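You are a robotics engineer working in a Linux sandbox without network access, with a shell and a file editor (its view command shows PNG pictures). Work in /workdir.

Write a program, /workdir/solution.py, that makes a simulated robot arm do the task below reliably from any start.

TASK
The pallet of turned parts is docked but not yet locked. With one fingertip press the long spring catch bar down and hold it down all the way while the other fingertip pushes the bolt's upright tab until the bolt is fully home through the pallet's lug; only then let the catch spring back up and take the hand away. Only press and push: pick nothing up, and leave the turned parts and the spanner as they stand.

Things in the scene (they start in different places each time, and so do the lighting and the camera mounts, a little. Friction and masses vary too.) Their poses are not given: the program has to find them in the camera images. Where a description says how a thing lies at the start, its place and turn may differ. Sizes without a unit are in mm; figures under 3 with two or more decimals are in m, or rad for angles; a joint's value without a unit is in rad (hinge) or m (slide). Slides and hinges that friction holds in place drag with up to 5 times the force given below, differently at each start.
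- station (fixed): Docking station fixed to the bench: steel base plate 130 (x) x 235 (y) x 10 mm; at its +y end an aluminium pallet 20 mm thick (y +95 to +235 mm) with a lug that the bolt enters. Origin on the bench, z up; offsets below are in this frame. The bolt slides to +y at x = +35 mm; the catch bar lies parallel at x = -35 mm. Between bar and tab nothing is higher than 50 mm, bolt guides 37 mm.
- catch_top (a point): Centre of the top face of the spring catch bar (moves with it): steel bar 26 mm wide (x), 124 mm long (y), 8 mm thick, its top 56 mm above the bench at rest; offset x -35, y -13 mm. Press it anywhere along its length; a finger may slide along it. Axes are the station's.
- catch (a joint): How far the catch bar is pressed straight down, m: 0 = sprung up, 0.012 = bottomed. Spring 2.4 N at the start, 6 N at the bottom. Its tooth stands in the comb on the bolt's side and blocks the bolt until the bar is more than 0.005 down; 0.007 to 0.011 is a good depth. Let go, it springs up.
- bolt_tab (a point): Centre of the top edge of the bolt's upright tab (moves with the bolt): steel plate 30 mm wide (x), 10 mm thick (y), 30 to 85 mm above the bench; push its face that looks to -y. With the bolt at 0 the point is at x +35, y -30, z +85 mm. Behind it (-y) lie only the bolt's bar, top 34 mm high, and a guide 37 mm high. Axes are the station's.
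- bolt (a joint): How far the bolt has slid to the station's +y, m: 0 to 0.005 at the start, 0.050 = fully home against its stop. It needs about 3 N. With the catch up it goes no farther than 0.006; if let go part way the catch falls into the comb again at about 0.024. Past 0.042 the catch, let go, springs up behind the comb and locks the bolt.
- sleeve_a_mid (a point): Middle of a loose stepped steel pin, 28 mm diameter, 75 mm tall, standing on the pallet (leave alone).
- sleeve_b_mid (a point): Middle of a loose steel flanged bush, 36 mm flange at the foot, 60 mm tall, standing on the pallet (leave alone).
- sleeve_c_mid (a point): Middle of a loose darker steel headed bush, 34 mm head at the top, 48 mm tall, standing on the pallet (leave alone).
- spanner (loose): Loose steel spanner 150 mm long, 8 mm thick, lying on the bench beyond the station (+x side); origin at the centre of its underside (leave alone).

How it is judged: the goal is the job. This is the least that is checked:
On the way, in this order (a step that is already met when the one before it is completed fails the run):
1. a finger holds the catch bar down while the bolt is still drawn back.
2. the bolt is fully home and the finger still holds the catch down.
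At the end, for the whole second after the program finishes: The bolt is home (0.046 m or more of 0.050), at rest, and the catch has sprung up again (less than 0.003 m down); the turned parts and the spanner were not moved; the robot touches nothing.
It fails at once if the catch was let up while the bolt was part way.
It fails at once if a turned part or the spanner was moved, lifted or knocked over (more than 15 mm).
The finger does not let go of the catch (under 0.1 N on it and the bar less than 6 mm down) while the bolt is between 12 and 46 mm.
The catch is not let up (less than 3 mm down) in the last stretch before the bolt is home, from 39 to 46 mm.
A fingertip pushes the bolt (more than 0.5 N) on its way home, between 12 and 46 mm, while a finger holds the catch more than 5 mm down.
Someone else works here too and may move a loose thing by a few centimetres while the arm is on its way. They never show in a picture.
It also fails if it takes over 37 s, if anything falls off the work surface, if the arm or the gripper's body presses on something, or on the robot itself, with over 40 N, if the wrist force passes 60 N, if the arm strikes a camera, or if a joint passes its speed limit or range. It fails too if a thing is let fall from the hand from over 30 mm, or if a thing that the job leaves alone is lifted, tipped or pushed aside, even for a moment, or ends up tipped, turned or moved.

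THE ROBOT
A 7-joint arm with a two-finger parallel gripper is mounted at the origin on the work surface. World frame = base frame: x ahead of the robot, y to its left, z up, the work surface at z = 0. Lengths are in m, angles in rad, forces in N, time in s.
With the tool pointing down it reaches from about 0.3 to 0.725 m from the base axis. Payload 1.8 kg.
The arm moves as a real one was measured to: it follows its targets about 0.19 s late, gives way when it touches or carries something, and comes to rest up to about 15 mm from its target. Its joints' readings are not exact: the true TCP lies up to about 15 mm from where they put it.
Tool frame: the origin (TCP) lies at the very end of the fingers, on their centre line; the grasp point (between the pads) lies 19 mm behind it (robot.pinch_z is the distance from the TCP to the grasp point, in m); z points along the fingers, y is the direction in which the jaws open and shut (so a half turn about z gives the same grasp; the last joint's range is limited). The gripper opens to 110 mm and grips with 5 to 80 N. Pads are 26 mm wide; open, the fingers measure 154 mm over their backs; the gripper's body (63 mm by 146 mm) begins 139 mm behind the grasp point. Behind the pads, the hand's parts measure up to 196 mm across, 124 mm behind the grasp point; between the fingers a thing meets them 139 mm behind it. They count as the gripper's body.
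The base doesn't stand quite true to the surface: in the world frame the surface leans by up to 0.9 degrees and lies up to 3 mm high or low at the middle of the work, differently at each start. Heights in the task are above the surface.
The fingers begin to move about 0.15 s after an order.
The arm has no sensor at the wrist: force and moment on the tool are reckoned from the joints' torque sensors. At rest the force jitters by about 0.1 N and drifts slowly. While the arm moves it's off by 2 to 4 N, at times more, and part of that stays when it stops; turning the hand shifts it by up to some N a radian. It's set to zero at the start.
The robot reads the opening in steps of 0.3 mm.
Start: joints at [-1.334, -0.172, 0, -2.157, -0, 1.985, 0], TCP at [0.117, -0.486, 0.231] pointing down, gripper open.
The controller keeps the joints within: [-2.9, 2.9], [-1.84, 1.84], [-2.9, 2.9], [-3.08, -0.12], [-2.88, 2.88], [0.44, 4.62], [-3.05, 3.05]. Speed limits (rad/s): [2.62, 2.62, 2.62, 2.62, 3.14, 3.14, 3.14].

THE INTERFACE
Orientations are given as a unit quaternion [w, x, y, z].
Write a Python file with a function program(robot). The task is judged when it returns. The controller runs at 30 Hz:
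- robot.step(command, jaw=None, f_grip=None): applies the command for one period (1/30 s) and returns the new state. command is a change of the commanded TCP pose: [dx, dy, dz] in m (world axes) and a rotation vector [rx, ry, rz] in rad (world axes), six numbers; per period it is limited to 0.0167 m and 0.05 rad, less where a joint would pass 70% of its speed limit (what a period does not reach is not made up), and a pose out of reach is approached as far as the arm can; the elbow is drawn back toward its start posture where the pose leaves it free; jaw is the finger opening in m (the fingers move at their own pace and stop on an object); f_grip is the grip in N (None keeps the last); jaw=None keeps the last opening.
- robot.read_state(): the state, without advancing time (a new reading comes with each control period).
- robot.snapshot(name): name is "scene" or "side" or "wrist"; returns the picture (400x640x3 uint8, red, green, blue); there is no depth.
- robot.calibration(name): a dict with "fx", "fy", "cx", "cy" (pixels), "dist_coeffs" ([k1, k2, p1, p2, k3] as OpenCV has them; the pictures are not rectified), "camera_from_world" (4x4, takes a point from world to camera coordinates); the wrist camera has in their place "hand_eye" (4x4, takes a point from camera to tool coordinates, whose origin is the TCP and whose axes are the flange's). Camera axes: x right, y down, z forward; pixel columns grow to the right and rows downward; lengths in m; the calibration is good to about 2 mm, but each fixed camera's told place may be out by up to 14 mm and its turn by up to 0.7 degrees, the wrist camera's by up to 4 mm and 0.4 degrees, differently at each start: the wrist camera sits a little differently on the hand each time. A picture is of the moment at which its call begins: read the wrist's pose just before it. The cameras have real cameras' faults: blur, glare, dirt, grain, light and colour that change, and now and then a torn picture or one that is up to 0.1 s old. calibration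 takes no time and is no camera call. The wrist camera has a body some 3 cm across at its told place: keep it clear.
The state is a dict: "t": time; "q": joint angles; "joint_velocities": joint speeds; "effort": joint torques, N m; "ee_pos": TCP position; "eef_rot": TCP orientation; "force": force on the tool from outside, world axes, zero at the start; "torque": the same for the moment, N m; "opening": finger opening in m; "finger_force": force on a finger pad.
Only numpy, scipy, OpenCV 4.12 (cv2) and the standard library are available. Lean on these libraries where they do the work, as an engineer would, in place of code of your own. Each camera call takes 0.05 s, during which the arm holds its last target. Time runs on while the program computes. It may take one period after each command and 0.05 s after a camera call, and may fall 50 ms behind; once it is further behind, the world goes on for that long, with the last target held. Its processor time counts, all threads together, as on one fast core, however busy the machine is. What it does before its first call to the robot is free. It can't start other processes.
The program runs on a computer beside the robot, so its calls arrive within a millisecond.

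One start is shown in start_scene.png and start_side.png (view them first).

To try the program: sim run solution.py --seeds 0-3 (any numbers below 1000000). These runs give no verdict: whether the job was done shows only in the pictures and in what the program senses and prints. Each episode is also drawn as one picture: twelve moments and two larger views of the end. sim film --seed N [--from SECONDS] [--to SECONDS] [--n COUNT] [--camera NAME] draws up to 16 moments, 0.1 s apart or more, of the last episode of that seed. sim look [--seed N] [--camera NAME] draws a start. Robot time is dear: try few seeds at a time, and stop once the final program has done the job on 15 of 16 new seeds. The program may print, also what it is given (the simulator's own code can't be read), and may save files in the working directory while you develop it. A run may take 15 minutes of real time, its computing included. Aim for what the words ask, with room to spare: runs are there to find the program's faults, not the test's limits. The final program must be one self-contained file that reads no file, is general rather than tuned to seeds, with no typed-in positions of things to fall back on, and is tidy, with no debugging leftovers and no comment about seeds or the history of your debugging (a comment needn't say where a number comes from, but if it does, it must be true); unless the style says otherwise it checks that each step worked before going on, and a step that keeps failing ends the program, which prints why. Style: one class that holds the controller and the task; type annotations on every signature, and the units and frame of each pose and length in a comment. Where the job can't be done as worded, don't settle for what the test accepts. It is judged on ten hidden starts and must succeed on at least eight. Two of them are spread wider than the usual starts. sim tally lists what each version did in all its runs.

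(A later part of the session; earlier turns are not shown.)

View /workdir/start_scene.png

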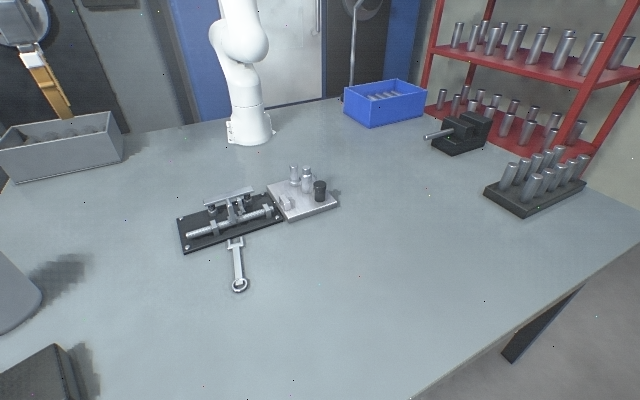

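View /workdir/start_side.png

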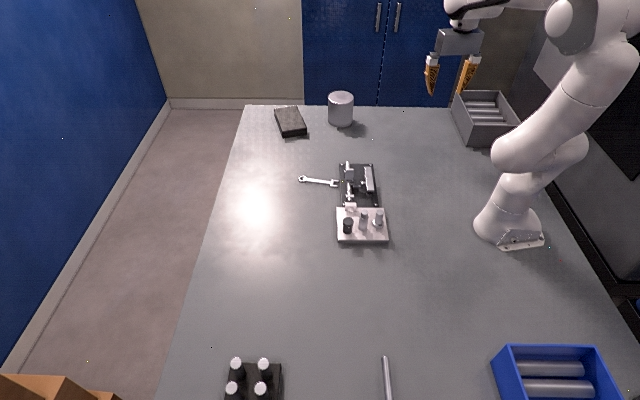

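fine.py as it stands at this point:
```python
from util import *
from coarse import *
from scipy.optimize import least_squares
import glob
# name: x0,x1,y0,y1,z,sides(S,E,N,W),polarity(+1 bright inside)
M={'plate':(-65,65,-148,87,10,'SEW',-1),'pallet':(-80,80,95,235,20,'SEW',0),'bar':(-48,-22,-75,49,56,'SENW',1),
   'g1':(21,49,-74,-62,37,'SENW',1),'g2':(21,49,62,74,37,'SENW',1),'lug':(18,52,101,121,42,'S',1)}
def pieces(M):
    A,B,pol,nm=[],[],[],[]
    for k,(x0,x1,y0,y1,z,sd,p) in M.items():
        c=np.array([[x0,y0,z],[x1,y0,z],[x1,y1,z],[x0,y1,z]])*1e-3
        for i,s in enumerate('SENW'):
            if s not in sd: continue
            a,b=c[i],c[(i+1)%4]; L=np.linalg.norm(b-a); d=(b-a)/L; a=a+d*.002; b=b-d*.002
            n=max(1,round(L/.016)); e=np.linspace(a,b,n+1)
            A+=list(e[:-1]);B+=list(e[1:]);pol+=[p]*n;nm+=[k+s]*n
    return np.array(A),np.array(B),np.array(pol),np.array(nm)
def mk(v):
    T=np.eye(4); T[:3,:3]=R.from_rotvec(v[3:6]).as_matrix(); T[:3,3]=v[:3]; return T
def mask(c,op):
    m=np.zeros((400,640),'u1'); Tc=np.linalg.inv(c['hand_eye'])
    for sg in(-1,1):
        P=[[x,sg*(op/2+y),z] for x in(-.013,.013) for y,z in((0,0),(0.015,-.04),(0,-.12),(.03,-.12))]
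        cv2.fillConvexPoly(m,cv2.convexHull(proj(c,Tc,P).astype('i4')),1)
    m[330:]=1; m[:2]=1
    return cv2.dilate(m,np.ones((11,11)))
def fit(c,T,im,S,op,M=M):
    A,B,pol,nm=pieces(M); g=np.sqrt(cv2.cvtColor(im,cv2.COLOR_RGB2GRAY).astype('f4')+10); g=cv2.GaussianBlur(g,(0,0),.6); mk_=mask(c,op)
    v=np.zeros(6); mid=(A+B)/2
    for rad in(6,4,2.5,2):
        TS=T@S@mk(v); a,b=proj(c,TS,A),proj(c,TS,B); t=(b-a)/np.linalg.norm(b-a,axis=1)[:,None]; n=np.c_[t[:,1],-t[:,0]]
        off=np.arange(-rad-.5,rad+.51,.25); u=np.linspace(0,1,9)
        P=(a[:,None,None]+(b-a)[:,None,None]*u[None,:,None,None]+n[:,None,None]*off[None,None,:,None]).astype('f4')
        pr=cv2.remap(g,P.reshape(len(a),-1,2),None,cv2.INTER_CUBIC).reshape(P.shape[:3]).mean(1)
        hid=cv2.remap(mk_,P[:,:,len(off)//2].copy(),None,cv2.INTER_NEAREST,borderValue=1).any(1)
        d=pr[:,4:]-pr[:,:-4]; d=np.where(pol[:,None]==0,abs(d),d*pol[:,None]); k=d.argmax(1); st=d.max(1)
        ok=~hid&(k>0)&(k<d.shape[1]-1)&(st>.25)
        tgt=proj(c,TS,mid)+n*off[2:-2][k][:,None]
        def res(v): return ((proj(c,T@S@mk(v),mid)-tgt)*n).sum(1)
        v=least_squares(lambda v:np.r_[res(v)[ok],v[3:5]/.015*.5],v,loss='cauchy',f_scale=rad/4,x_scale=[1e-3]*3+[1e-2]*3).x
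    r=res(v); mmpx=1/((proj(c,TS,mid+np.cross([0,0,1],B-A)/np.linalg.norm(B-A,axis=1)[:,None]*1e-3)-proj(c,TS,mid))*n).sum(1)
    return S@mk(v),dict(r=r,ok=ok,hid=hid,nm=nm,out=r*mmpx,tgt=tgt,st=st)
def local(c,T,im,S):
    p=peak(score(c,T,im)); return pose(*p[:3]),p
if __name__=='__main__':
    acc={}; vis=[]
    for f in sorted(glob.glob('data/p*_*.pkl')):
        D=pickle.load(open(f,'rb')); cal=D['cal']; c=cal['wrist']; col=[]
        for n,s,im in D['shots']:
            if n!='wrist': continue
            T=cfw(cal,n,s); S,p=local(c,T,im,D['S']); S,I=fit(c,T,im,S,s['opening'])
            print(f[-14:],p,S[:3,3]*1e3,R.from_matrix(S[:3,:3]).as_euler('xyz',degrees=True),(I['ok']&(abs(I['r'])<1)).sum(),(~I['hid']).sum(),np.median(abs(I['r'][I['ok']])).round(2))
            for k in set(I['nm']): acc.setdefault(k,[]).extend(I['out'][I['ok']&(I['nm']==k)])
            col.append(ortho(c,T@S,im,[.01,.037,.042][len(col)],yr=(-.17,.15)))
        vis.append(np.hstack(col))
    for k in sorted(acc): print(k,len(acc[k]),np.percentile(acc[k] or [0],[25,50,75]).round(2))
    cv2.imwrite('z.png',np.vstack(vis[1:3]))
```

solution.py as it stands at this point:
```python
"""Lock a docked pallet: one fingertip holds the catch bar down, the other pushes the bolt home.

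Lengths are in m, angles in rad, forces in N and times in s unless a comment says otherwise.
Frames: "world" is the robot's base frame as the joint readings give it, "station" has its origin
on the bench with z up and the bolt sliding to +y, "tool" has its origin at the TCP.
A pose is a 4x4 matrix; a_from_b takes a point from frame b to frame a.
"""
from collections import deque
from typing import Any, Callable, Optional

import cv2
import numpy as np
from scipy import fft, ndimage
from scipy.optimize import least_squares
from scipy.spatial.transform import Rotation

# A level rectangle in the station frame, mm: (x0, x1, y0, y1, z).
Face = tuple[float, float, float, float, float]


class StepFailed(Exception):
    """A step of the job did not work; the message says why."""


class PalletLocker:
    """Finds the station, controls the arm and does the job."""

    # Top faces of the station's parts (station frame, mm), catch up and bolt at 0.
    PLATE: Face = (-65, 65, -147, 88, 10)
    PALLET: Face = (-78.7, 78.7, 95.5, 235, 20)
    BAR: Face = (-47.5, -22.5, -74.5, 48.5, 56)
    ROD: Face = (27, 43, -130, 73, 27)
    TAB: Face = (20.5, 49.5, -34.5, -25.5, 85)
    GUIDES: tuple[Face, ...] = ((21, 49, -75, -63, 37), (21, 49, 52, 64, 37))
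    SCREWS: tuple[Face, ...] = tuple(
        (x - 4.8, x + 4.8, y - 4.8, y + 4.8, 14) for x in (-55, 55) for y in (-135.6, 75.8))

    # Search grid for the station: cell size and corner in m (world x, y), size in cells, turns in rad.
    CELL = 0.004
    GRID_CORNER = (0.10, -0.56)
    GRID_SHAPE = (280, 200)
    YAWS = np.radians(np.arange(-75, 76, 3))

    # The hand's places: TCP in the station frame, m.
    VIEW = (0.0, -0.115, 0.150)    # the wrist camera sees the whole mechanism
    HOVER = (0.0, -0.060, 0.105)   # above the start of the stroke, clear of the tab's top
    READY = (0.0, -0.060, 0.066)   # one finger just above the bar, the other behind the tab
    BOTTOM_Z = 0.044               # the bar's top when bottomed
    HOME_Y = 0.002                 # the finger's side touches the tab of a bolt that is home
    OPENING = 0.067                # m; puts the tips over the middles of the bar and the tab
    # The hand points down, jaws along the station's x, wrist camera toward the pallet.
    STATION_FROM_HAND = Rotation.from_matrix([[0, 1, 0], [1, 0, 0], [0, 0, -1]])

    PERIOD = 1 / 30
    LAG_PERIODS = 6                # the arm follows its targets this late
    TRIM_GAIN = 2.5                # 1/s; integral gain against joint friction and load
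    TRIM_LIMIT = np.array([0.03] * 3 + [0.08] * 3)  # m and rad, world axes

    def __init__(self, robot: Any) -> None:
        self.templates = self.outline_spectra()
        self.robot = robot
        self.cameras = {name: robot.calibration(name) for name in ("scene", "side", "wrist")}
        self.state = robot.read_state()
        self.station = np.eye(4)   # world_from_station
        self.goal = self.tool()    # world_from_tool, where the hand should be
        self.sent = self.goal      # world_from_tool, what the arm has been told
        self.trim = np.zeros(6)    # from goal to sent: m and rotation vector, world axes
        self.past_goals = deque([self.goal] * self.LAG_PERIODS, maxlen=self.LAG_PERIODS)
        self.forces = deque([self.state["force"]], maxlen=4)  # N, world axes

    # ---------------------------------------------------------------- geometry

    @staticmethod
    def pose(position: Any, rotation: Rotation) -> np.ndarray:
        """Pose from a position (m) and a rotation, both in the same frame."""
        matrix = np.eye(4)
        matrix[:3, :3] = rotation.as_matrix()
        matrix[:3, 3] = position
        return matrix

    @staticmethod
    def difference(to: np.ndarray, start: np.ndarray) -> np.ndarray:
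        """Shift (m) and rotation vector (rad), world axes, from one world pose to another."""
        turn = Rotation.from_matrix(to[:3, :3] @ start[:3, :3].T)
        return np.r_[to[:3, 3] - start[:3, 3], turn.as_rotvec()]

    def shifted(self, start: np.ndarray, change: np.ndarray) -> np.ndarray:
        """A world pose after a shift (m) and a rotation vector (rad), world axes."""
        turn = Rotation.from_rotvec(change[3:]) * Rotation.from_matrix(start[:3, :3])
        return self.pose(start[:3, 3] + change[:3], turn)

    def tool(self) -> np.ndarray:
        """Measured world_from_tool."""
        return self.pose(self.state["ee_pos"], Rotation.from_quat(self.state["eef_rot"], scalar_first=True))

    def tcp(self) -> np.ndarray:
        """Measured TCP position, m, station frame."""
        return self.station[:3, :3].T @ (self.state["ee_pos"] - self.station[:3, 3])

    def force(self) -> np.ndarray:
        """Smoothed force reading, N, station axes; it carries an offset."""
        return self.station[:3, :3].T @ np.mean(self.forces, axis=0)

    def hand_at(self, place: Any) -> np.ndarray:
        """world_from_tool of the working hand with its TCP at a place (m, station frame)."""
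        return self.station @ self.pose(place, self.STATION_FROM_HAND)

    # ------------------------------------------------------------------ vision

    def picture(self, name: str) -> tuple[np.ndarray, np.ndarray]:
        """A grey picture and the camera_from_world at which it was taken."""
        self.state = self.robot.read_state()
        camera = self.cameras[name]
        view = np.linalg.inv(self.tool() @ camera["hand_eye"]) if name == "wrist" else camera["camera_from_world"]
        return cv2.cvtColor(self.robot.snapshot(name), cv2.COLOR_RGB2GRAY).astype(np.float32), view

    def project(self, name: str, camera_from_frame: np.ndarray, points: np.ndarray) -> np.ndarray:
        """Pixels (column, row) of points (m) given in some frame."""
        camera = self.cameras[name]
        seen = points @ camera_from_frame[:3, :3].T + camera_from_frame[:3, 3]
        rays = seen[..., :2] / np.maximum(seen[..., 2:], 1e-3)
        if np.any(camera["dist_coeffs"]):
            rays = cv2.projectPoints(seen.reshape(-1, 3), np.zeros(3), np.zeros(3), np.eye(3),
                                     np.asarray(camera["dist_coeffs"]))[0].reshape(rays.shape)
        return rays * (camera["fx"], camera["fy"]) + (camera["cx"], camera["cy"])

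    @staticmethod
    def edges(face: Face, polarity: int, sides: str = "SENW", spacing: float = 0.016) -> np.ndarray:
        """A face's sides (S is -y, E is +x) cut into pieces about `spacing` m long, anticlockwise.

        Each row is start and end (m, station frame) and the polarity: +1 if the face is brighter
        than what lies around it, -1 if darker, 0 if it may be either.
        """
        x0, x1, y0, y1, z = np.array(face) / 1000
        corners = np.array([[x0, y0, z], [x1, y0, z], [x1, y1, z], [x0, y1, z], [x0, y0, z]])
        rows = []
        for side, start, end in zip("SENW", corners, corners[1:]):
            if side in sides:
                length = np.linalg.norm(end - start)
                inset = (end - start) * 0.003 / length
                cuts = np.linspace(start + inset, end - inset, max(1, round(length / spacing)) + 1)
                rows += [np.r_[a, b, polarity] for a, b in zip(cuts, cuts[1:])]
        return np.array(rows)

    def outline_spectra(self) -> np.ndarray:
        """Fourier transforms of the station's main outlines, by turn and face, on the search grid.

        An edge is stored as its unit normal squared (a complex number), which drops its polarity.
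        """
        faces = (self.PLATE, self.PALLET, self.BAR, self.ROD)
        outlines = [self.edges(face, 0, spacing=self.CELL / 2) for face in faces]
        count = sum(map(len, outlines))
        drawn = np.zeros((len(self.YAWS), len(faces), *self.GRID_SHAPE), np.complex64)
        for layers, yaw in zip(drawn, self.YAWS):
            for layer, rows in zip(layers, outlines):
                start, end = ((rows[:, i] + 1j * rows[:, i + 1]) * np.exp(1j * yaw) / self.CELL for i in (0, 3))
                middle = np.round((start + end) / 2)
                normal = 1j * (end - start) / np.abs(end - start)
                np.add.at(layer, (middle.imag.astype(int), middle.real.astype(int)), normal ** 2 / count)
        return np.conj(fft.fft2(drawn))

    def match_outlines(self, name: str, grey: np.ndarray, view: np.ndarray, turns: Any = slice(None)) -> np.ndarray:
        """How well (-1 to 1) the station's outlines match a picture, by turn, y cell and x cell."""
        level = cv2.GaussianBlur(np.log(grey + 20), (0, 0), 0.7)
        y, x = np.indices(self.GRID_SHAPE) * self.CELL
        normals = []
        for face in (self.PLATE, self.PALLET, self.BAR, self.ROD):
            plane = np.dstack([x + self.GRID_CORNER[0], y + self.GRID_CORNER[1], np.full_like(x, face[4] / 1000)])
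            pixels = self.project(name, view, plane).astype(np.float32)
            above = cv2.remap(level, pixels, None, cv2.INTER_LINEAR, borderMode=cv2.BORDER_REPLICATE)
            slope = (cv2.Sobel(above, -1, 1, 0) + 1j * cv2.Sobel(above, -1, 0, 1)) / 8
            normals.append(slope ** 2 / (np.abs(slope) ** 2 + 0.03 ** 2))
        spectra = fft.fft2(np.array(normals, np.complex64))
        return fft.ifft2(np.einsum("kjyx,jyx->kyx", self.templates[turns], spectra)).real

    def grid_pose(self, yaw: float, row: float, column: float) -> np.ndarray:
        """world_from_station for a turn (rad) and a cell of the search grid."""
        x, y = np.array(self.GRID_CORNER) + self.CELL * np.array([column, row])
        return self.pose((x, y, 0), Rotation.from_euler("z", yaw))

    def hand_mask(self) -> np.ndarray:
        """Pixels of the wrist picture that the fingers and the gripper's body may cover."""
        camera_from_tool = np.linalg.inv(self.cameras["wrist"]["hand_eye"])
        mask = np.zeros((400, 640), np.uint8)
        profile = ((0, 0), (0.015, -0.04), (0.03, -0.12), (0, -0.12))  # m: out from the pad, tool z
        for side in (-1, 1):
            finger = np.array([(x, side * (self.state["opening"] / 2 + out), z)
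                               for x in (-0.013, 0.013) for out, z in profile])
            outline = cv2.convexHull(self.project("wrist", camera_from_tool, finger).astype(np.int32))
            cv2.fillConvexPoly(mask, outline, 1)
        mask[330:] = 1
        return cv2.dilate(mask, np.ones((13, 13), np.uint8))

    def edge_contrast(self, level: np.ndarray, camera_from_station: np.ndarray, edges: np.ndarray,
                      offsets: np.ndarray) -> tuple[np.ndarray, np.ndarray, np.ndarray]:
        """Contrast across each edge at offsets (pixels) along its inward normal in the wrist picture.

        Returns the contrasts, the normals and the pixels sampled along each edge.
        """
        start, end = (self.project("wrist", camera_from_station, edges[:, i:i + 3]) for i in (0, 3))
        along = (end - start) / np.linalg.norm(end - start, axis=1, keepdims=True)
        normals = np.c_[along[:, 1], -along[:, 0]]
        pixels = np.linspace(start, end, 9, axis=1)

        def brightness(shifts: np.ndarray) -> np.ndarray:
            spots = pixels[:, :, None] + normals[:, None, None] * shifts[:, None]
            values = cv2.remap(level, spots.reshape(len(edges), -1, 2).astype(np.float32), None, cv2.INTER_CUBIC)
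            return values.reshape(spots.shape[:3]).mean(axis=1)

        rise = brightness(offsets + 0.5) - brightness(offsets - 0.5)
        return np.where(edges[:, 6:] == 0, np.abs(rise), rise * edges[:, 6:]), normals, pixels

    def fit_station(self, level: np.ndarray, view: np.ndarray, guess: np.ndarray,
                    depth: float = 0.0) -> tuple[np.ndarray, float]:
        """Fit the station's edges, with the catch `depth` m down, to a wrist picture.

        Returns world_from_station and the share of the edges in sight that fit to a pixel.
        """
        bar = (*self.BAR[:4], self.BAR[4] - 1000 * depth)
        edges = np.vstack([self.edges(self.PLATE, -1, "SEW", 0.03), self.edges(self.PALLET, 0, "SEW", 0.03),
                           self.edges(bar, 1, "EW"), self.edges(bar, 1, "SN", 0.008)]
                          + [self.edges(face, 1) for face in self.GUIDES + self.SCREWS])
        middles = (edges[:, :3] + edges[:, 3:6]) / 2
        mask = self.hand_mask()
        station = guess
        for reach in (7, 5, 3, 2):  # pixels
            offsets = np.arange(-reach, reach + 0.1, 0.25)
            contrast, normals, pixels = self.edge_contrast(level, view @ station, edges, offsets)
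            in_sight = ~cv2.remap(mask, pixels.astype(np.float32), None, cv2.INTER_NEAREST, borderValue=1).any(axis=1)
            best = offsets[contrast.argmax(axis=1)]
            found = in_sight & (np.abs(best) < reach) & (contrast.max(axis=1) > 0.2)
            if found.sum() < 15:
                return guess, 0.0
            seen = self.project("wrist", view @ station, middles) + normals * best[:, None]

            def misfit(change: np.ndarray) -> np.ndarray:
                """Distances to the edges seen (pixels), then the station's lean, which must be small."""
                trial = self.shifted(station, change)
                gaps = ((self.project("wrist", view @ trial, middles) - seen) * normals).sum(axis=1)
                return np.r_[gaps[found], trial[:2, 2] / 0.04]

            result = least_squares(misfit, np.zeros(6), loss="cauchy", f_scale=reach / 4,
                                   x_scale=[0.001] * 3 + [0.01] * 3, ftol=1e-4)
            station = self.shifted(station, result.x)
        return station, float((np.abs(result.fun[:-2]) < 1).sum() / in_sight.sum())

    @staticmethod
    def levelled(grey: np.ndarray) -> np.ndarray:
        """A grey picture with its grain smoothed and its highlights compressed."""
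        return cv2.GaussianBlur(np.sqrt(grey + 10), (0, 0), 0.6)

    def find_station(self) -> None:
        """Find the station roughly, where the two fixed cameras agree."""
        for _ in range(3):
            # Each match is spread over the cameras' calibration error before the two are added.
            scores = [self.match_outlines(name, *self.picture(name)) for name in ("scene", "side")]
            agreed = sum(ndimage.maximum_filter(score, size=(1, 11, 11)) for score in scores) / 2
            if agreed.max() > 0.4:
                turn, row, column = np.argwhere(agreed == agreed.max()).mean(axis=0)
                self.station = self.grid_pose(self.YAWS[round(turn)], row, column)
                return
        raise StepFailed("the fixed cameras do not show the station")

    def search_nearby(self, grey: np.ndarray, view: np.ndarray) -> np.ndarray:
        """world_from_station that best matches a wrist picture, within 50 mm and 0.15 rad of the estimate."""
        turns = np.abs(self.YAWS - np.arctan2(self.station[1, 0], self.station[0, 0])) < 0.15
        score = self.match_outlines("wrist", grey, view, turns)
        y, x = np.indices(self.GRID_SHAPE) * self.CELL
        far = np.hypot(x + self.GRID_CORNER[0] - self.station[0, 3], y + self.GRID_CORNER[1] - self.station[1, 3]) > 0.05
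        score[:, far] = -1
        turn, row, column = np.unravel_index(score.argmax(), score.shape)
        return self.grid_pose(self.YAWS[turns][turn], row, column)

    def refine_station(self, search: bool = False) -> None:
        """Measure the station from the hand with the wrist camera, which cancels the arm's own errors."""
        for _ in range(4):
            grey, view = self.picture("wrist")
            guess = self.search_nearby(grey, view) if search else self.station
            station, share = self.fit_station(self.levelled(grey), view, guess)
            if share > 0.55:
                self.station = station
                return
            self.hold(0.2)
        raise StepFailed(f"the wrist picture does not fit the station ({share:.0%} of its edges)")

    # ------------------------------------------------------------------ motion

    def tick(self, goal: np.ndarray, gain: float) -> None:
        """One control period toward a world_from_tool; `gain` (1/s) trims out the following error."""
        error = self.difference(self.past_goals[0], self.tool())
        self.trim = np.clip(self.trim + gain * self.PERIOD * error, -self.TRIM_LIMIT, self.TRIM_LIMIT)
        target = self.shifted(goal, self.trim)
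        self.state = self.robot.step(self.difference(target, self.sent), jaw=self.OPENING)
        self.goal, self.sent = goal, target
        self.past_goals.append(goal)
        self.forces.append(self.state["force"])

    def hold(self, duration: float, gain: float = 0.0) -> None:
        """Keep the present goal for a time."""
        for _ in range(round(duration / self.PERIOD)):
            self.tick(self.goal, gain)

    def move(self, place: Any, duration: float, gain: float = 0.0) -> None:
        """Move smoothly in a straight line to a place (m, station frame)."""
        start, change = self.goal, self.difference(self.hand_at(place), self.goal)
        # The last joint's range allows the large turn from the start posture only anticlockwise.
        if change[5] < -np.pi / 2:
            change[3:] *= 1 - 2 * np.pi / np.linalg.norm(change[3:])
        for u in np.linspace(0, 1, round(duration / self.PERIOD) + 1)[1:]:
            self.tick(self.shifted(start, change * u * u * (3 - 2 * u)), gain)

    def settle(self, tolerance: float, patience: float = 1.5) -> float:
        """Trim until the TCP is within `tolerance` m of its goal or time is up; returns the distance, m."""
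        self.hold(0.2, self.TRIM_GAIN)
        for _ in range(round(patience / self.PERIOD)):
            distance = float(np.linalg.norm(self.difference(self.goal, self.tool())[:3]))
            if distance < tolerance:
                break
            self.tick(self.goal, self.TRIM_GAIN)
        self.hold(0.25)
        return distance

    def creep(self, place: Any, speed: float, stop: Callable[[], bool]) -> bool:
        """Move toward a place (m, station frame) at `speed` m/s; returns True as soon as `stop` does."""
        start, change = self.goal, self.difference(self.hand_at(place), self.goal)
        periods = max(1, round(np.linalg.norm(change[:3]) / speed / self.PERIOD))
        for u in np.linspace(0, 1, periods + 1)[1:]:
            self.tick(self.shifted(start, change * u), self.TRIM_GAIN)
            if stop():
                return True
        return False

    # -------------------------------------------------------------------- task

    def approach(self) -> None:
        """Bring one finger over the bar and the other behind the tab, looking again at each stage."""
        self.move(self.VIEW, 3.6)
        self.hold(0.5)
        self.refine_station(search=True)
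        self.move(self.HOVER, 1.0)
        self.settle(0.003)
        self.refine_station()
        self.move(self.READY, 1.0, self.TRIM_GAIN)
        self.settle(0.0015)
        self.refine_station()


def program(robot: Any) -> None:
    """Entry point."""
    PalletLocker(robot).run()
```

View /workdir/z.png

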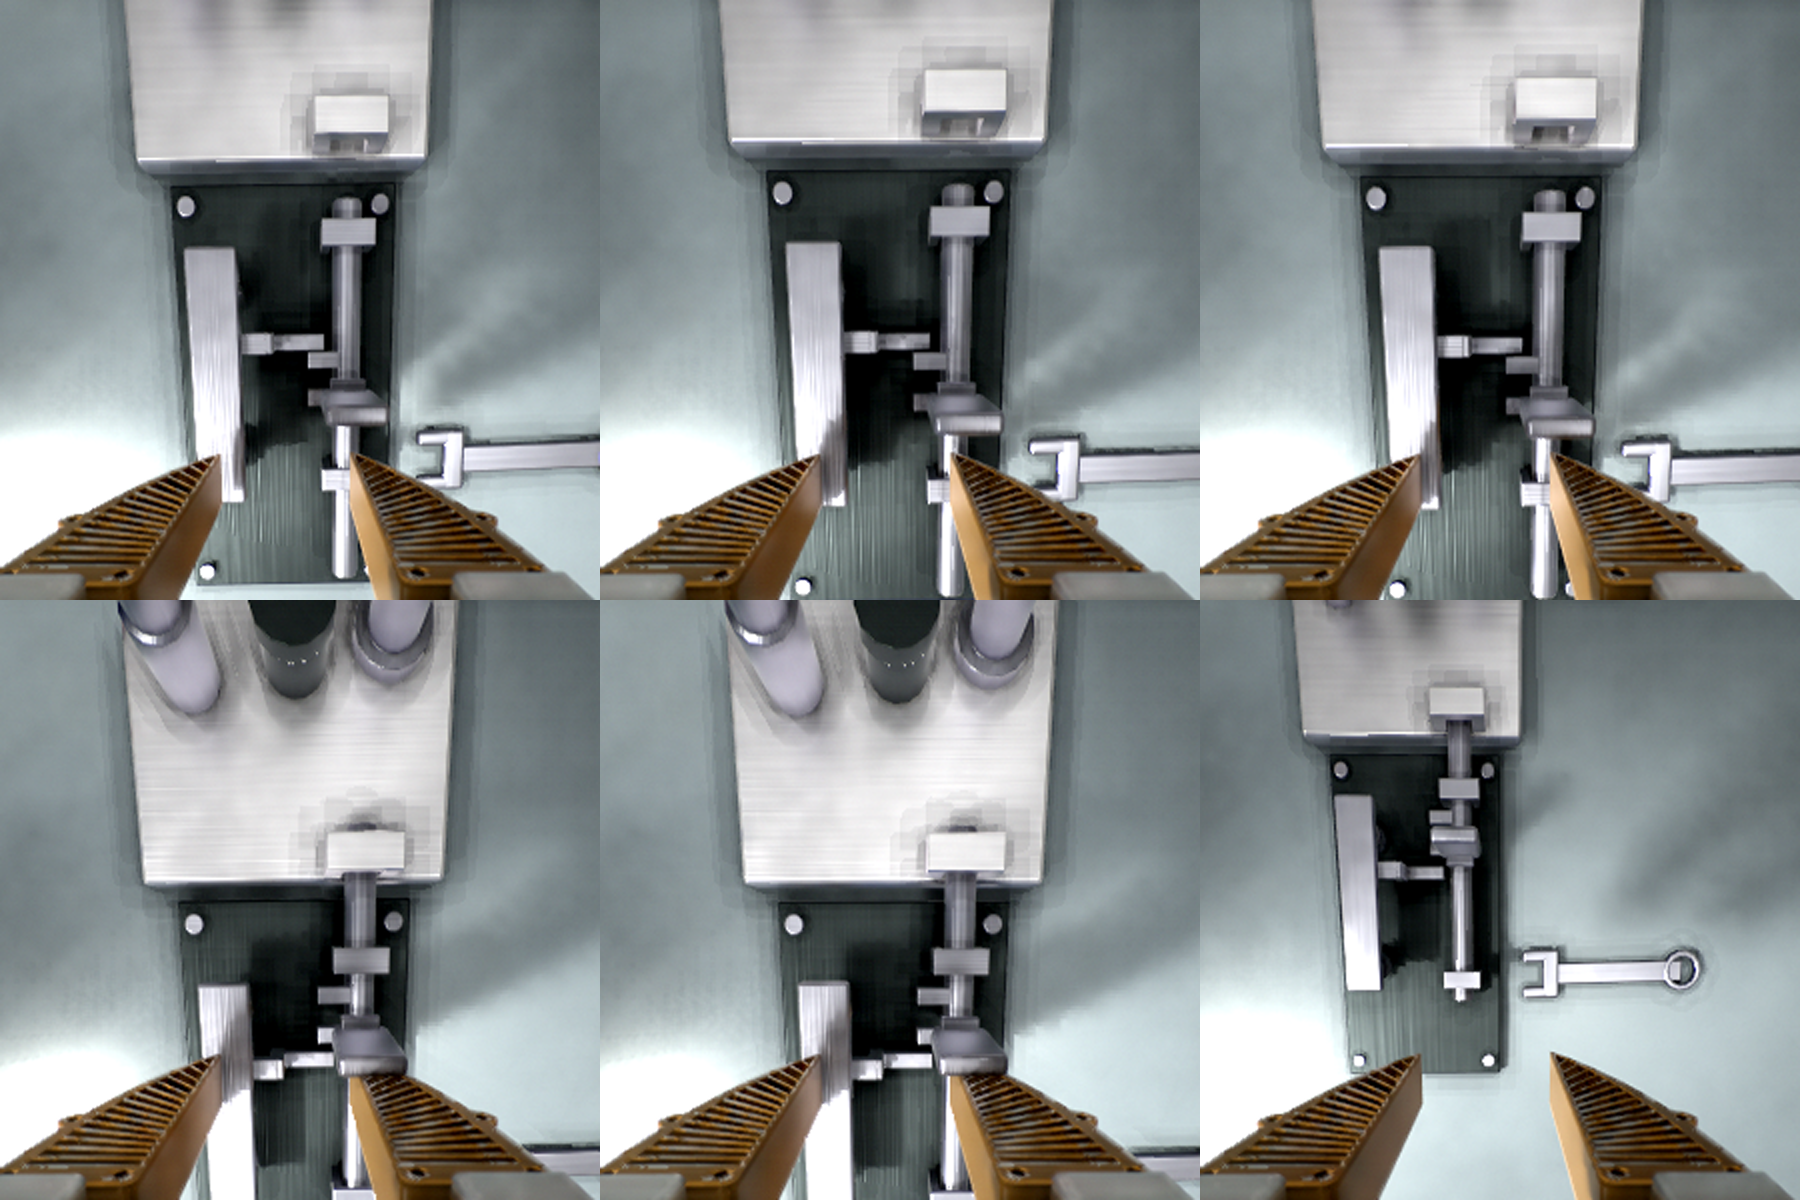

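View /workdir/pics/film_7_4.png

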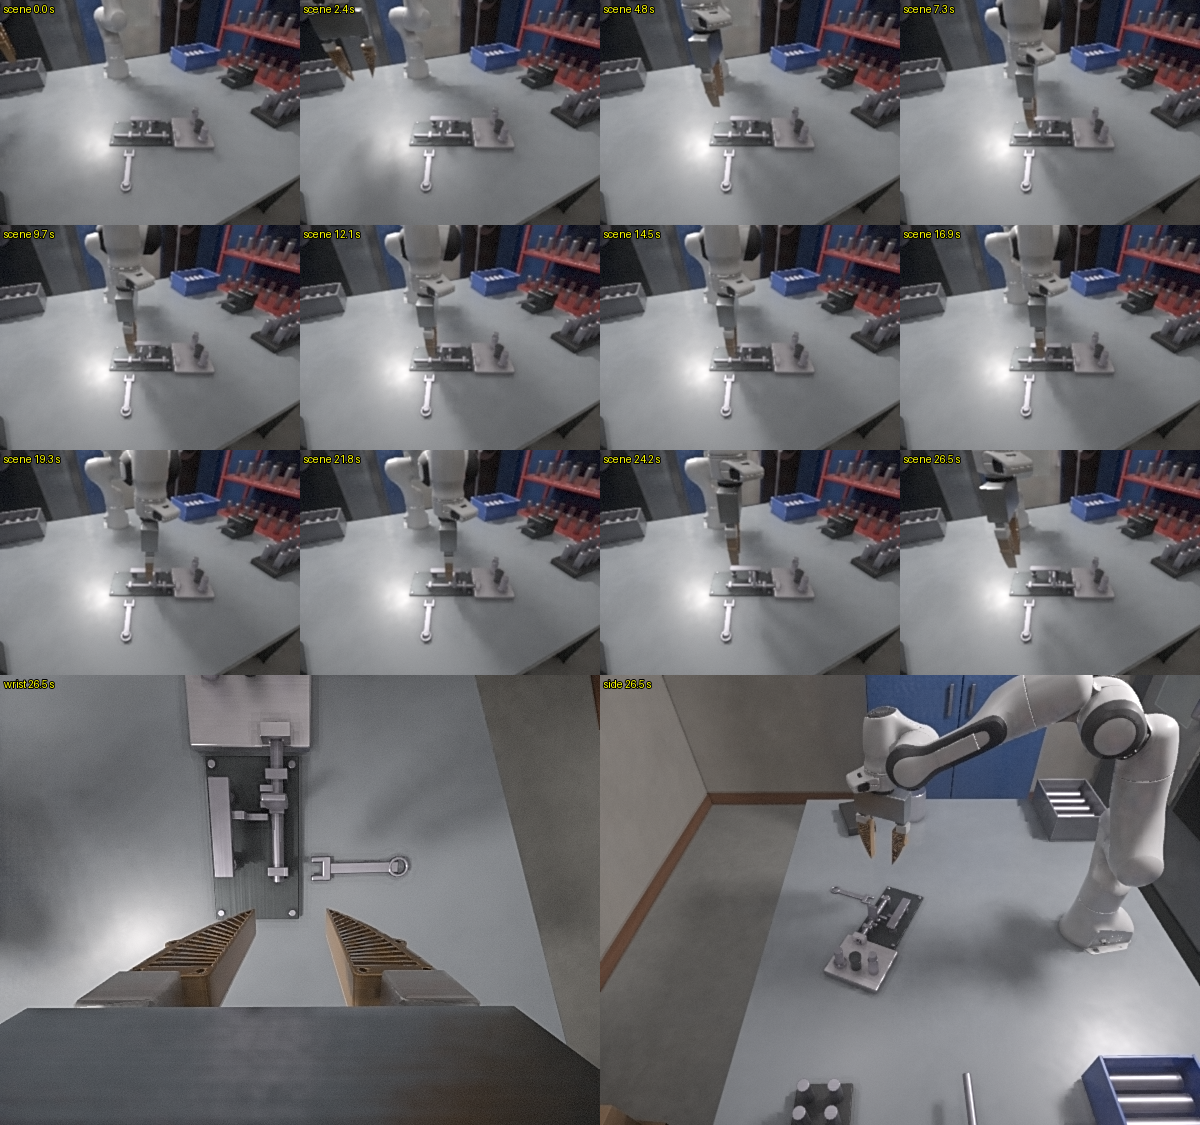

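```bash
cd /workdir; python3 - <<'E'
s=open('solution.py').read()
def rep(a,b):
    global s
    assert s.count(a)==1,(a,s.count(a)); s=s.replace(a,b)
rep('''    GUIDES:''','''    COMB_TOOTH: Face = (14, 26, -8, -1, 32)
    GUIDES:''')
rep('''    HOVER = (0.0, -0.060, 0.105)   # above the start of the stroke, clear of the tab's top
    READY = (0.0, -0.060, 0.066)   # one finger just above the bar, the other behind the tab
    BOTTOM_Z = 0.044               # the bar's top when bottomed
    HOME_Y = 0.002                 # the finger's side touches the tab of a bolt that is home
''','''    HOVER = (0.0, -0.062, 0.110)   # above the start of the stroke, clear of the tab's top
    READY = (0.0, -0.062, 0.070)   # one finger just above the bar, the other behind the tab
    INSPECT = (0.06, -0.115, 0.150)  # off to one side, so that the bar's height shows
    BAR_Z = 0.056                  # the fingertip touches the bar of a catch that is up
    HOME_Y = 0.002                 # the finger's side touches the tab of a bolt that is home
    PRESS_DEPTH = 0.0095           # m; how far the catch is held down
''')
rep('''    LAG_PERIODS = 6                # the arm follows its targets this late
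    TRIM_GAIN = 2.5                # 1/s; integral gain against joint friction and load
    TRIM_LIMIT = np.array([0.03] * 3 + [0.08] * 3)  # m and rad, world axes
''','''    LAG_PERIODS = 6                # the arm follows its targets this late
    # Feedback on the measured pose, against the joints' friction and the arm's give.
    INTEGRAL_GAIN = 3.5            # 1/s
    PROPORTIONAL_GAIN = 0.6
    TRIM_LIMIT = np.array([0.09, 0.09, 0.035, 0.15, 0.15, 0.15])  # m and rad, world axes

    TOUCH_FORCE = 0.3              # N on the finger pads
    FORCE_LIMIT = 38.0             # N on the tool; more than the stiffest bolt needs
''')
rep('''        self.trim = np.zeros(6)    # from goal to sent: m and rotation vector, world axes
''','''        self.trim = np.zeros(6)    # integrated error: m and rotation vector, world axes
        self.error = np.zeros(6)   # last following error, likewise
''')
rep('''        self.forces = deque([self.state["force"]], maxlen=4)  # N, world axes
''','''        self.forces = deque([self.state["force"]], maxlen=4)  # N, world axes
        self.force_offset = np.zeros(3)                       # N, world axes
''')
rep('''    def force(self) -> np.ndarray:
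        """Smoothed force reading, N, station axes; it carries an offset."""
        return self.station[:3, :3].T @ np.mean(self.forces, axis=0)
''','''    def load(self) -> float:
        """Size of the smoothed force on the tool, N."""
        return float(np.linalg.norm(np.mean(self.forces, axis=0) - self.force_offset))

    def touching(self) -> bool:
        """Whether a finger pad feels anything."""
        return self.state["finger_force"] > self.TOUCH_FORCE
''')
rep('''"""A grey picture and the camera_from_world''','''"""An RGB picture and the camera_from_world''')
rep('''        return cv2.cvtColor(self.robot.snapshot(name), cv2.COLOR_RGB2GRAY).astype(np.float32), view
''','''        return self.robot.snapshot(name).astype(np.float32), view
''')
rep("def match_outlines(self, name: str, grey: np.ndarray,","def match_outlines(self, name: str, image: np.ndarray,")
rep("cv2.GaussianBlur(np.log(grey + 20), (0, 0), 0.7)","cv2.GaussianBlur(np.log(cv2.cvtColor(image, cv2.COLOR_RGB2GRAY) + 20), (0, 0), 0.7)")
rep('''    def levelled(grey: np.ndarray) -> np.ndarray:
        """A grey picture with its grain smoothed and its highlights compressed."""
        return cv2.GaussianBlur(np.sqrt(grey + 10), (0, 0), 0.6)''','''    def levelled(image: np.ndarray) -> np.ndarray:
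        """An RGB picture in grey, with its grain smoothed and its highlights compressed."""
        return cv2.GaussianBlur(np.sqrt(cv2.cvtColor(image, cv2.COLOR_RGB2GRAY) + 10), (0, 0), 0.6)''')
rep("def search_nearby(self, grey:","def search_nearby(self, image:")
rep('self.match_outlines("wrist", grey,','self.match_outlines("wrist", image,')
rep("camera_from_station: np.ndarray, edges","camera_from_frame: np.ndarray, edges")
rep('self.project("wrist", camera_from_station, edges','self.project("wrist", camera_from_frame, edges')
i=s.index('    def refine_station')
s=s[:i]+'''    def centre_camera(self) -> None:
        """Correct the wrist camera's sideways place on the hand from where it sees the orange fingertips."""
        camera = self.cameras["wrist"]
        half = self.state["opening"] / 2
        tips = np.array([[0.007, half, 0, -0.007, half, 0, 1], [-0.007, -half, 0, 0.007, -half, 0, 1]])  # tool frame
        offsets = np.arange(-8, 8.1, 0.25)
        for _ in range(3):
            red, green, blue = cv2.split(cv2.GaussianBlur(self.picture("wrist")[0], (0, 0), 0.7))
            orange = (red - blue) / np.sqrt(red + green + blue + 30)
            camera_from_tool = np.linalg.inv(camera["hand_eye"])
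            contrast = self.edge_contrast(orange, camera_from_tool, tips, offsets)[0]
            right, left = offsets[contrast.argmax(axis=1)]  # pixels, each into its own finger
            if abs(right + left) < 4 and max(abs(right), abs(left)) < 8:
                correction = np.eye(4)
                correction[1, 3] = (left - right) / 2 * camera_from_tool[2, 3] / camera["fx"]
                self.cameras["wrist"] = {**camera, "hand_eye": correction @ camera["hand_eye"]}
                return
        print("The fingertips are not clear in the wrist picture; the camera's told place is used.")

    def look(self, depth: float = 0.0, search: bool = False) -> tuple[np.ndarray, np.ndarray, np.ndarray]:
        """Measure the station with the wrist camera, which cancels the arm's own errors.

        `depth` is how far down the catch is (m). Returns world_from_station, the levelled
        picture and its camera_from_station.
        """
        for attempt in range(4):
            image, view = self.picture("wrist")
            level = self.levelled(image)
            guess = self.search_nearby(image, view) if search or attempt else self.station
            station, share = self.fit_station(level, view, guess, depth)
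            if share > 0.6:
                return station, level, view @ station
            self.hold(0.2)
        raise StepFailed(f"the wrist picture does not fit the station ({share:.0%} of its edges)")

    def slide_position(self, level: np.ndarray, camera_from_station: np.ndarray, edges: np.ndarray,
                       direction: tuple[float, float, float], travel: float) -> float:
        """How far (m) a sliding part's edges have moved along a direction (station frame) in a wrist picture."""
        positions = np.arange(-0.005, travel + 0.005, 0.00025)
        moved = edges + positions[:, None, None] * np.r_[direction, direction, 0]
        contrast = self.edge_contrast(level, camera_from_station, moved.reshape(-1, 7), np.zeros(1))[0]
        score = np.tanh(contrast.reshape(len(positions), -1) / 2).sum(axis=1)
        return float(positions[score.argmax()])

    def see_slides(self, depth: float) -> tuple[float, float]:
        """The bolt's travel and the catch's depth (m) as the wrist camera sees them; `depth` is the one expected."""
        _, level, view = self.look(depth)
        bolt = np.vstack([self.edges(self.TAB, 1, "SN", 0.012), self.edges(self.COMB_TOOTH, 1, "SN", 0.003)])
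        return (self.slide_position(level, view, bolt, (0, 1, 0), 0.050),
                self.slide_position(level, view, self.edges(self.BAR, 1), (0, 0, -1), 0.012))

    # ------------------------------------------------------------------ motion

    def tick(self, goal: np.ndarray, feedback: bool) -> None:
        """One control period toward a world_from_tool; without feedback the last correction is kept."""
        if feedback:
            self.error = self.difference(self.past_goals[0], self.tool())
            self.trim = np.clip(self.trim + self.INTEGRAL_GAIN * self.PERIOD * self.error,
                                -self.TRIM_LIMIT, self.TRIM_LIMIT)
        target = self.shifted(goal, self.trim + self.PROPORTIONAL_GAIN * self.error)
        self.state = self.robot.step(self.difference(target, self.sent), jaw=self.OPENING)
        self.goal, self.sent = goal, target
        self.past_goals.append(goal)
        self.forces.append(self.state["force"])

    def drop_feedback(self) -> None:
        """Take what the arm has been told as the goal, so that the next move ends without corrections."""
        self.goal, self.trim, self.error = self.sent, np.zeros(6), np.zeros(6)

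    def hold(self, duration: float, feedback: bool = False) -> None:
        """Keep the present goal for a time (s)."""
        for _ in range(round(duration / self.PERIOD)):
            self.tick(self.goal, feedback)

    def move(self, place: Any, duration: float, feedback: bool = False) -> None:
        """Move smoothly in a straight line to a place (m, station frame) in a time (s)."""
        start, change = self.goal, self.difference(self.hand_at(place), self.goal)
        # The last joint's range allows the large turn from the start posture only anticlockwise.
        if change[5] < -np.pi / 2:
            change[3:] *= 1 - 2 * np.pi / np.linalg.norm(change[3:])
        for u in np.linspace(0, 1, round(duration / self.PERIOD) + 1)[1:]:
            self.tick(self.shifted(start, change * u * u * (3 - 2 * u)), feedback)

    def guarded_move(self, place: Any, speed: float, done: Callable[[], bool], patience: float) -> bool:
        """Head for a place (m, station frame) at `speed` m/s until `done` holds.

        Returns False if it still does not hold `patience` s after the goal has got there.
        """
        start, change = self.goal, self.difference(self.hand_at(place), self.goal)
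        duration = max(np.linalg.norm(change[:3]) / speed, self.PERIOD)
        for time in np.arange(self.PERIOD, duration + patience, self.PERIOD):
            self.tick(self.shifted(start, change * min(time / duration, 1)), True)
            if self.load() > self.FORCE_LIMIT:
                raise StepFailed(f"the hand is blocked at {np.round(self.tcp(), 3)} m in the station's frame")
            if done():
                return True
        return False

    def settle(self, place: Any, tolerance: float) -> None:
        """Bring the TCP to rest within `tolerance` m of a nearby place (m, station frame)."""
        self.guarded_move(place, 0.03, lambda: np.linalg.norm(self.tcp() - place) < tolerance, 1.5)
        self.hold(0.3)
        miss = np.linalg.norm(self.tcp() - place)
        if miss > 0.007:
            raise StepFailed(f"the hand stays {miss * 1000:.0f} mm from its place")

    # -------------------------------------------------------------------- task

    def approach(self) -> None:
        """Bring one finger over the bar and the other behind the tab, looking again at each stage."""
        self.move(self.VIEW, 3.6)
        self.hold(0.5)
        self.force_offset = np.mean(self.forces, axis=0)
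        self.centre_camera()
        self.station = self.look(search=True)[0]
        for place, tolerance in ((self.HOVER, 0.003), (self.READY, 0.002)):
            self.move(place, 1.2, feedback=place is self.READY)
            self.hold(0.25)
            self.settle(place, tolerance)
            self.station = self.look()[0]
        if self.touching():
            raise StepFailed("a finger touches something above the catch bar")
        self.force_offset = np.mean(self.forces, axis=0)

    def press_catch(self) -> float:
        """Feel for the bar and press it down; returns its height at rest as felt (m, station frame)."""
        x, y, _ = self.READY
        if not self.guarded_move((x, y, self.BAR_Z - 0.010), 0.012, self.touching, 0.5):
            raise StepFailed("the finger does not find the catch bar")
        top = float(self.tcp()[2])
        if abs(top - self.BAR_Z) > 0.009:
            raise StepFailed(f"the finger touches something {top * 1000:.0f} mm high, which is not the catch bar")
        pressed = self.guarded_move((x, y, top - self.PRESS_DEPTH), 0.012,
                                    lambda: top - self.tcp()[2] > self.PRESS_DEPTH - 0.001, 2.0)
        if not (pressed and self.touching()):
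            raise StepFailed("the catch does not go down")
        return top

    def push_bolt(self, top: float) -> None:
        """Slide along the bar, which rests at height `top` (m, station frame), until the bolt meets its stop."""
        trail: list[tuple[float, float]] = []  # TCP y (m, station frame) and pad force (N), each period

        def at_stop() -> bool:
            """The hand stands still near the end of the stroke although it pushes harder and harder."""
            _, y, z = self.tcp()
            trail.append((y, self.state["finger_force"]))
            if top - z < 0.005 or not self.touching():
                raise StepFailed("the finger has lost the catch")
            still = [force for place, force in trail if place > y - 0.001]
            return y > self.HOME_Y - 0.008 and len(still) > 8 and trail[-1][1] > still[0] + 2.0

        for _ in range(3):
            trail.clear()
            self.guarded_move((0, self.HOME_Y + 0.012, top - self.PRESS_DEPTH), 0.018, at_stop, 2.5)
            self.hold(0.3)
            bolt, _ = self.see_slides(top - self.tcp()[2])
            if bolt > 0.047:
                return
        raise StepFailed(f"the bolt stops at {bolt * 1000:.0f} mm")

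    def withdraw(self) -> None:
        """Ease off the tab with the catch still down, then let the catch up and lift the hand clear."""
        y = max(self.tcp()[1] - 0.012, self.READY[1])
        self.drop_feedback()
        x, _, z = np.linalg.solve(self.station, self.goal)[:3, 3]
        self.move((x, y, z), 0.8)
        self.move((0, y, 0.125), 1.4)

    def inspect(self) -> None:
        """Check from above that the bolt is home, the catch is up and the hand is free."""
        self.move(self.INSPECT, 1.2)
        self.hold(0.5)
        for _ in range(3):
            bolt, catch = self.see_slides(0.0)
            if bolt > 0.047 and catch < 0.005 and not self.touching():
                print(f"Locked: the bolt is seen at {bolt * 1000:.1f} mm and the catch is up.")
                return
        raise StepFailed(f"the bolt is seen at {bolt * 1000:.0f} mm and the catch {catch * 1000:.0f} mm down")

    def run(self) -> None:
        """Do the job; if a step fails, say why and stop with the hand clear of the station."""
        try:
            self.find_station()
            self.approach()
            self.push_bolt(self.press_catch())
            self.withdraw()
            self.inspect()
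        except StepFailed as failure:
            print(f"Stopped: {failure}.")
            if self.tcp()[2] < self.HOVER[2]:
                self.withdraw()
                self.hold(0.5)


def program(robot: Any) -> None:
    """Entry point."""
    PalletLocker(robot).run()
'''
open('solution.py','w').write(s)
E
cat > off.py <<'E'
import pickle,glob,numpy as np,sys,time,cv2
from solution import *
np.set_printoptions(precision=1,suppress=True,linewidth=170)
class Fake:
    def __init__(s,cal,st): s.cal=cal; s.st=st
    def calibration(s,n): return dict(s.cal[n])
    def read_state(s): return s.st
    def snapshot(s,n): return s.im
    def step(s,*a,**k): return s.st
TT=PalletLocker.outline_spectra(PalletLocker.__new__(PalletLocker))
class O(PalletLocker):
    def outline_spectra(s): return TT
    def hold(s,*a): pass
    def fit_station(s,*a):
        s.S,s.sh=super().fit_station(*a); return s.S,s.sh
def load(f):
    D=pickle.load(open(f,'rb')); sh=[x if isinstance(x,dict) else dict(n=x[0],state=x[1],im=x[2],station=D.get('S'),mark='') for x in D['shots']]
    r=Fake(D['cal'],sh[0]['state']); return D,sh,r,O(r)
if __name__=='__main__':
  for f in sorted(glob.glob('data/p*_*.pkl'))+['data/r_-21072.pkl']:
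    D,sh,r,o=load(f); print(f)
    for x in sh:
        if x['n']!='wrist': continue
        r.st=o.state=x['state']; r.im=x['im']; o.cameras['wrist']=r.calibration('wrist'); o.centre_camera(); dy=(o.cameras['wrist']['hand_eye']-D['cal']['wrist']['hand_eye'])[1,3]
        o.cameras['wrist']=r.calibration('wrist'); o.station=x['station']; dep=.0105 if x['mark'] in('hold','ease','back') else 0
        t=time.time(); o.station=o.look(dep,search=not x['mark'])[0]; t=time.time()-t; sh0=o.sh
        b=o.see_slides(dep)
        print(f"  {x['mark']:5} dy {dy*1e3:.1f} share {sh0:.2f} {o.sh:.2f}",o.S[:3,3]*1e3,Rotation.from_matrix(o.S[:3,:3]).as_euler('xyz',degrees=True),'slides',np.array(b)*1e3,f'{t:.2f}')
E
python3 off.py
```

```text
data/p2681_620_126.pkl
        dy -0.4 share 0.88 0.88 [632.3 128.2   6.6] [  0.6  -1.5 -15.7] slides [-2.7  0.5] 0.19
        dy -0.4 share 0.86 0.86 [630.5 130.6   6.8] [  0.7  -1.8 -15.4] slides [-2.7  1.5] 0.19
        dy -0.1 share 0.93 0.93 [633.5 130.7   7.6] [  0.7  -1.7 -15.7] slides [-3.5  1. ] 0.19
data/p2683_584_-26.pkl
        dy 0.5 share 1.00 1.00 [601.4 -31.7   6.3] [ -0.9  -1.1 -21.5] slides [0.5 0.3] 0.17
        dy 0.5 share 0.96 0.96 [600.6 -28.9   6.3] [ -0.8  -1.4 -21.3] slides [0.5 0. ] 0.17
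        dy 0.6 share 1.00 1.00 [604.1 -29.3   7.4] [ -0.6  -1.1 -21.3] slides [9.5 0. ] 0.15
data/p2685_586_31.pkl
        dy 1.3 share 0.89 0.89 [593.3  20.    8.3] [-0.4 -1.3  5.3] slides [-1.2  1. ] 0.19
        dy 1.6 share 0.89 0.89 [592.   22.8   8.3] [-0.3 -1.8  5.4] slides [-1.   0.5] 0.17
        dy 1.3 share 0.89 0.89 [595.6  23.5   9.2] [-0.4 -1.7  5.4] slides [-2.  0.] 0.16
data/p2686_670_8.pkl
        dy 3.5 share 0.85 0.85 [670.5   6.2   5.7] [-0.9 -0.8 -0.5] slides [-1.5  1.3] 0.19
        dy 3.5 share 0.86 0.83 [669.2   8.5   5.3] [-1.2 -1.2 -0.3] slides [-1.5  0.5] 0.17
        dy 3.6 share 0.88 0.88 [672.7   8.7   7.1] [-0.4 -1.2 -0.4] slides [-1.7  1.3] 0.17
data/p4186_526_79.pkl
        dy 1.8 share 1.00 1.00 [522.4  87.3   4.5] [-1.4 -1.1 19.9] slides [-3.5 -0.2] 0.16
        dy 1.8 share 0.99 0.99 [520.6  89.6   4.8] [-1.2 -1.3 20. ] slides [-3.2 -0.2] 0.16
        dy 1.7 share 1.00 1.00 [523.6  91.3   6. ] [-1.1 -1.4 20. ] slides [ 9.8 -0.2] 0.16
data/r_-21072.pkl
        dy 0.6 share 0.99 0.99 [602.2 -30.8   6.6] [ -1.   -1.2 -21.4] slides [ 0.  -0.2] 0.17
        dy 0.5 share 1.00 1.00 [604.1 -29.6   7.2] [ -0.5  -1.2 -21.4] slides [9.3 0.5] 0.14
        dy 0.6 share 0.98 0.98 [603.5 -28.4   7.1] [ -0.4  -1.3 -21.4] slides [9.3 0. ] 0.18
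  hold  dy 0.5 share 0.83 0.85 [603.3 -28.1   6.6] [ -0.3  -0.9 -21.1] slides [ 0.3 11.5] 0.09
  ease  dy 0.5 share 0.90 0.90 [603.3 -27.9   6.8] [ -0.5  -0.6 -21.2] slides [ 0.  10.3] 0.08
  hold  dy 0.5 share 0.90 0.90 [606.4 -26.7   7.8] [ -0.   -1.  -21.4] slides [12.3 10.8] 0.08
  back  dy 0.5 share 0.80 0.80 [606.3 -27.4   7.1] [  0.1  -1.1 -21.3] slides [45.3 10.8] 0.09
  up    dy 0.5 share 0.95 0.95 [601.2 -34.5   5.4] [ -1.2  -1.2 -21.4] slides [45.8  0.5] 0.07
```

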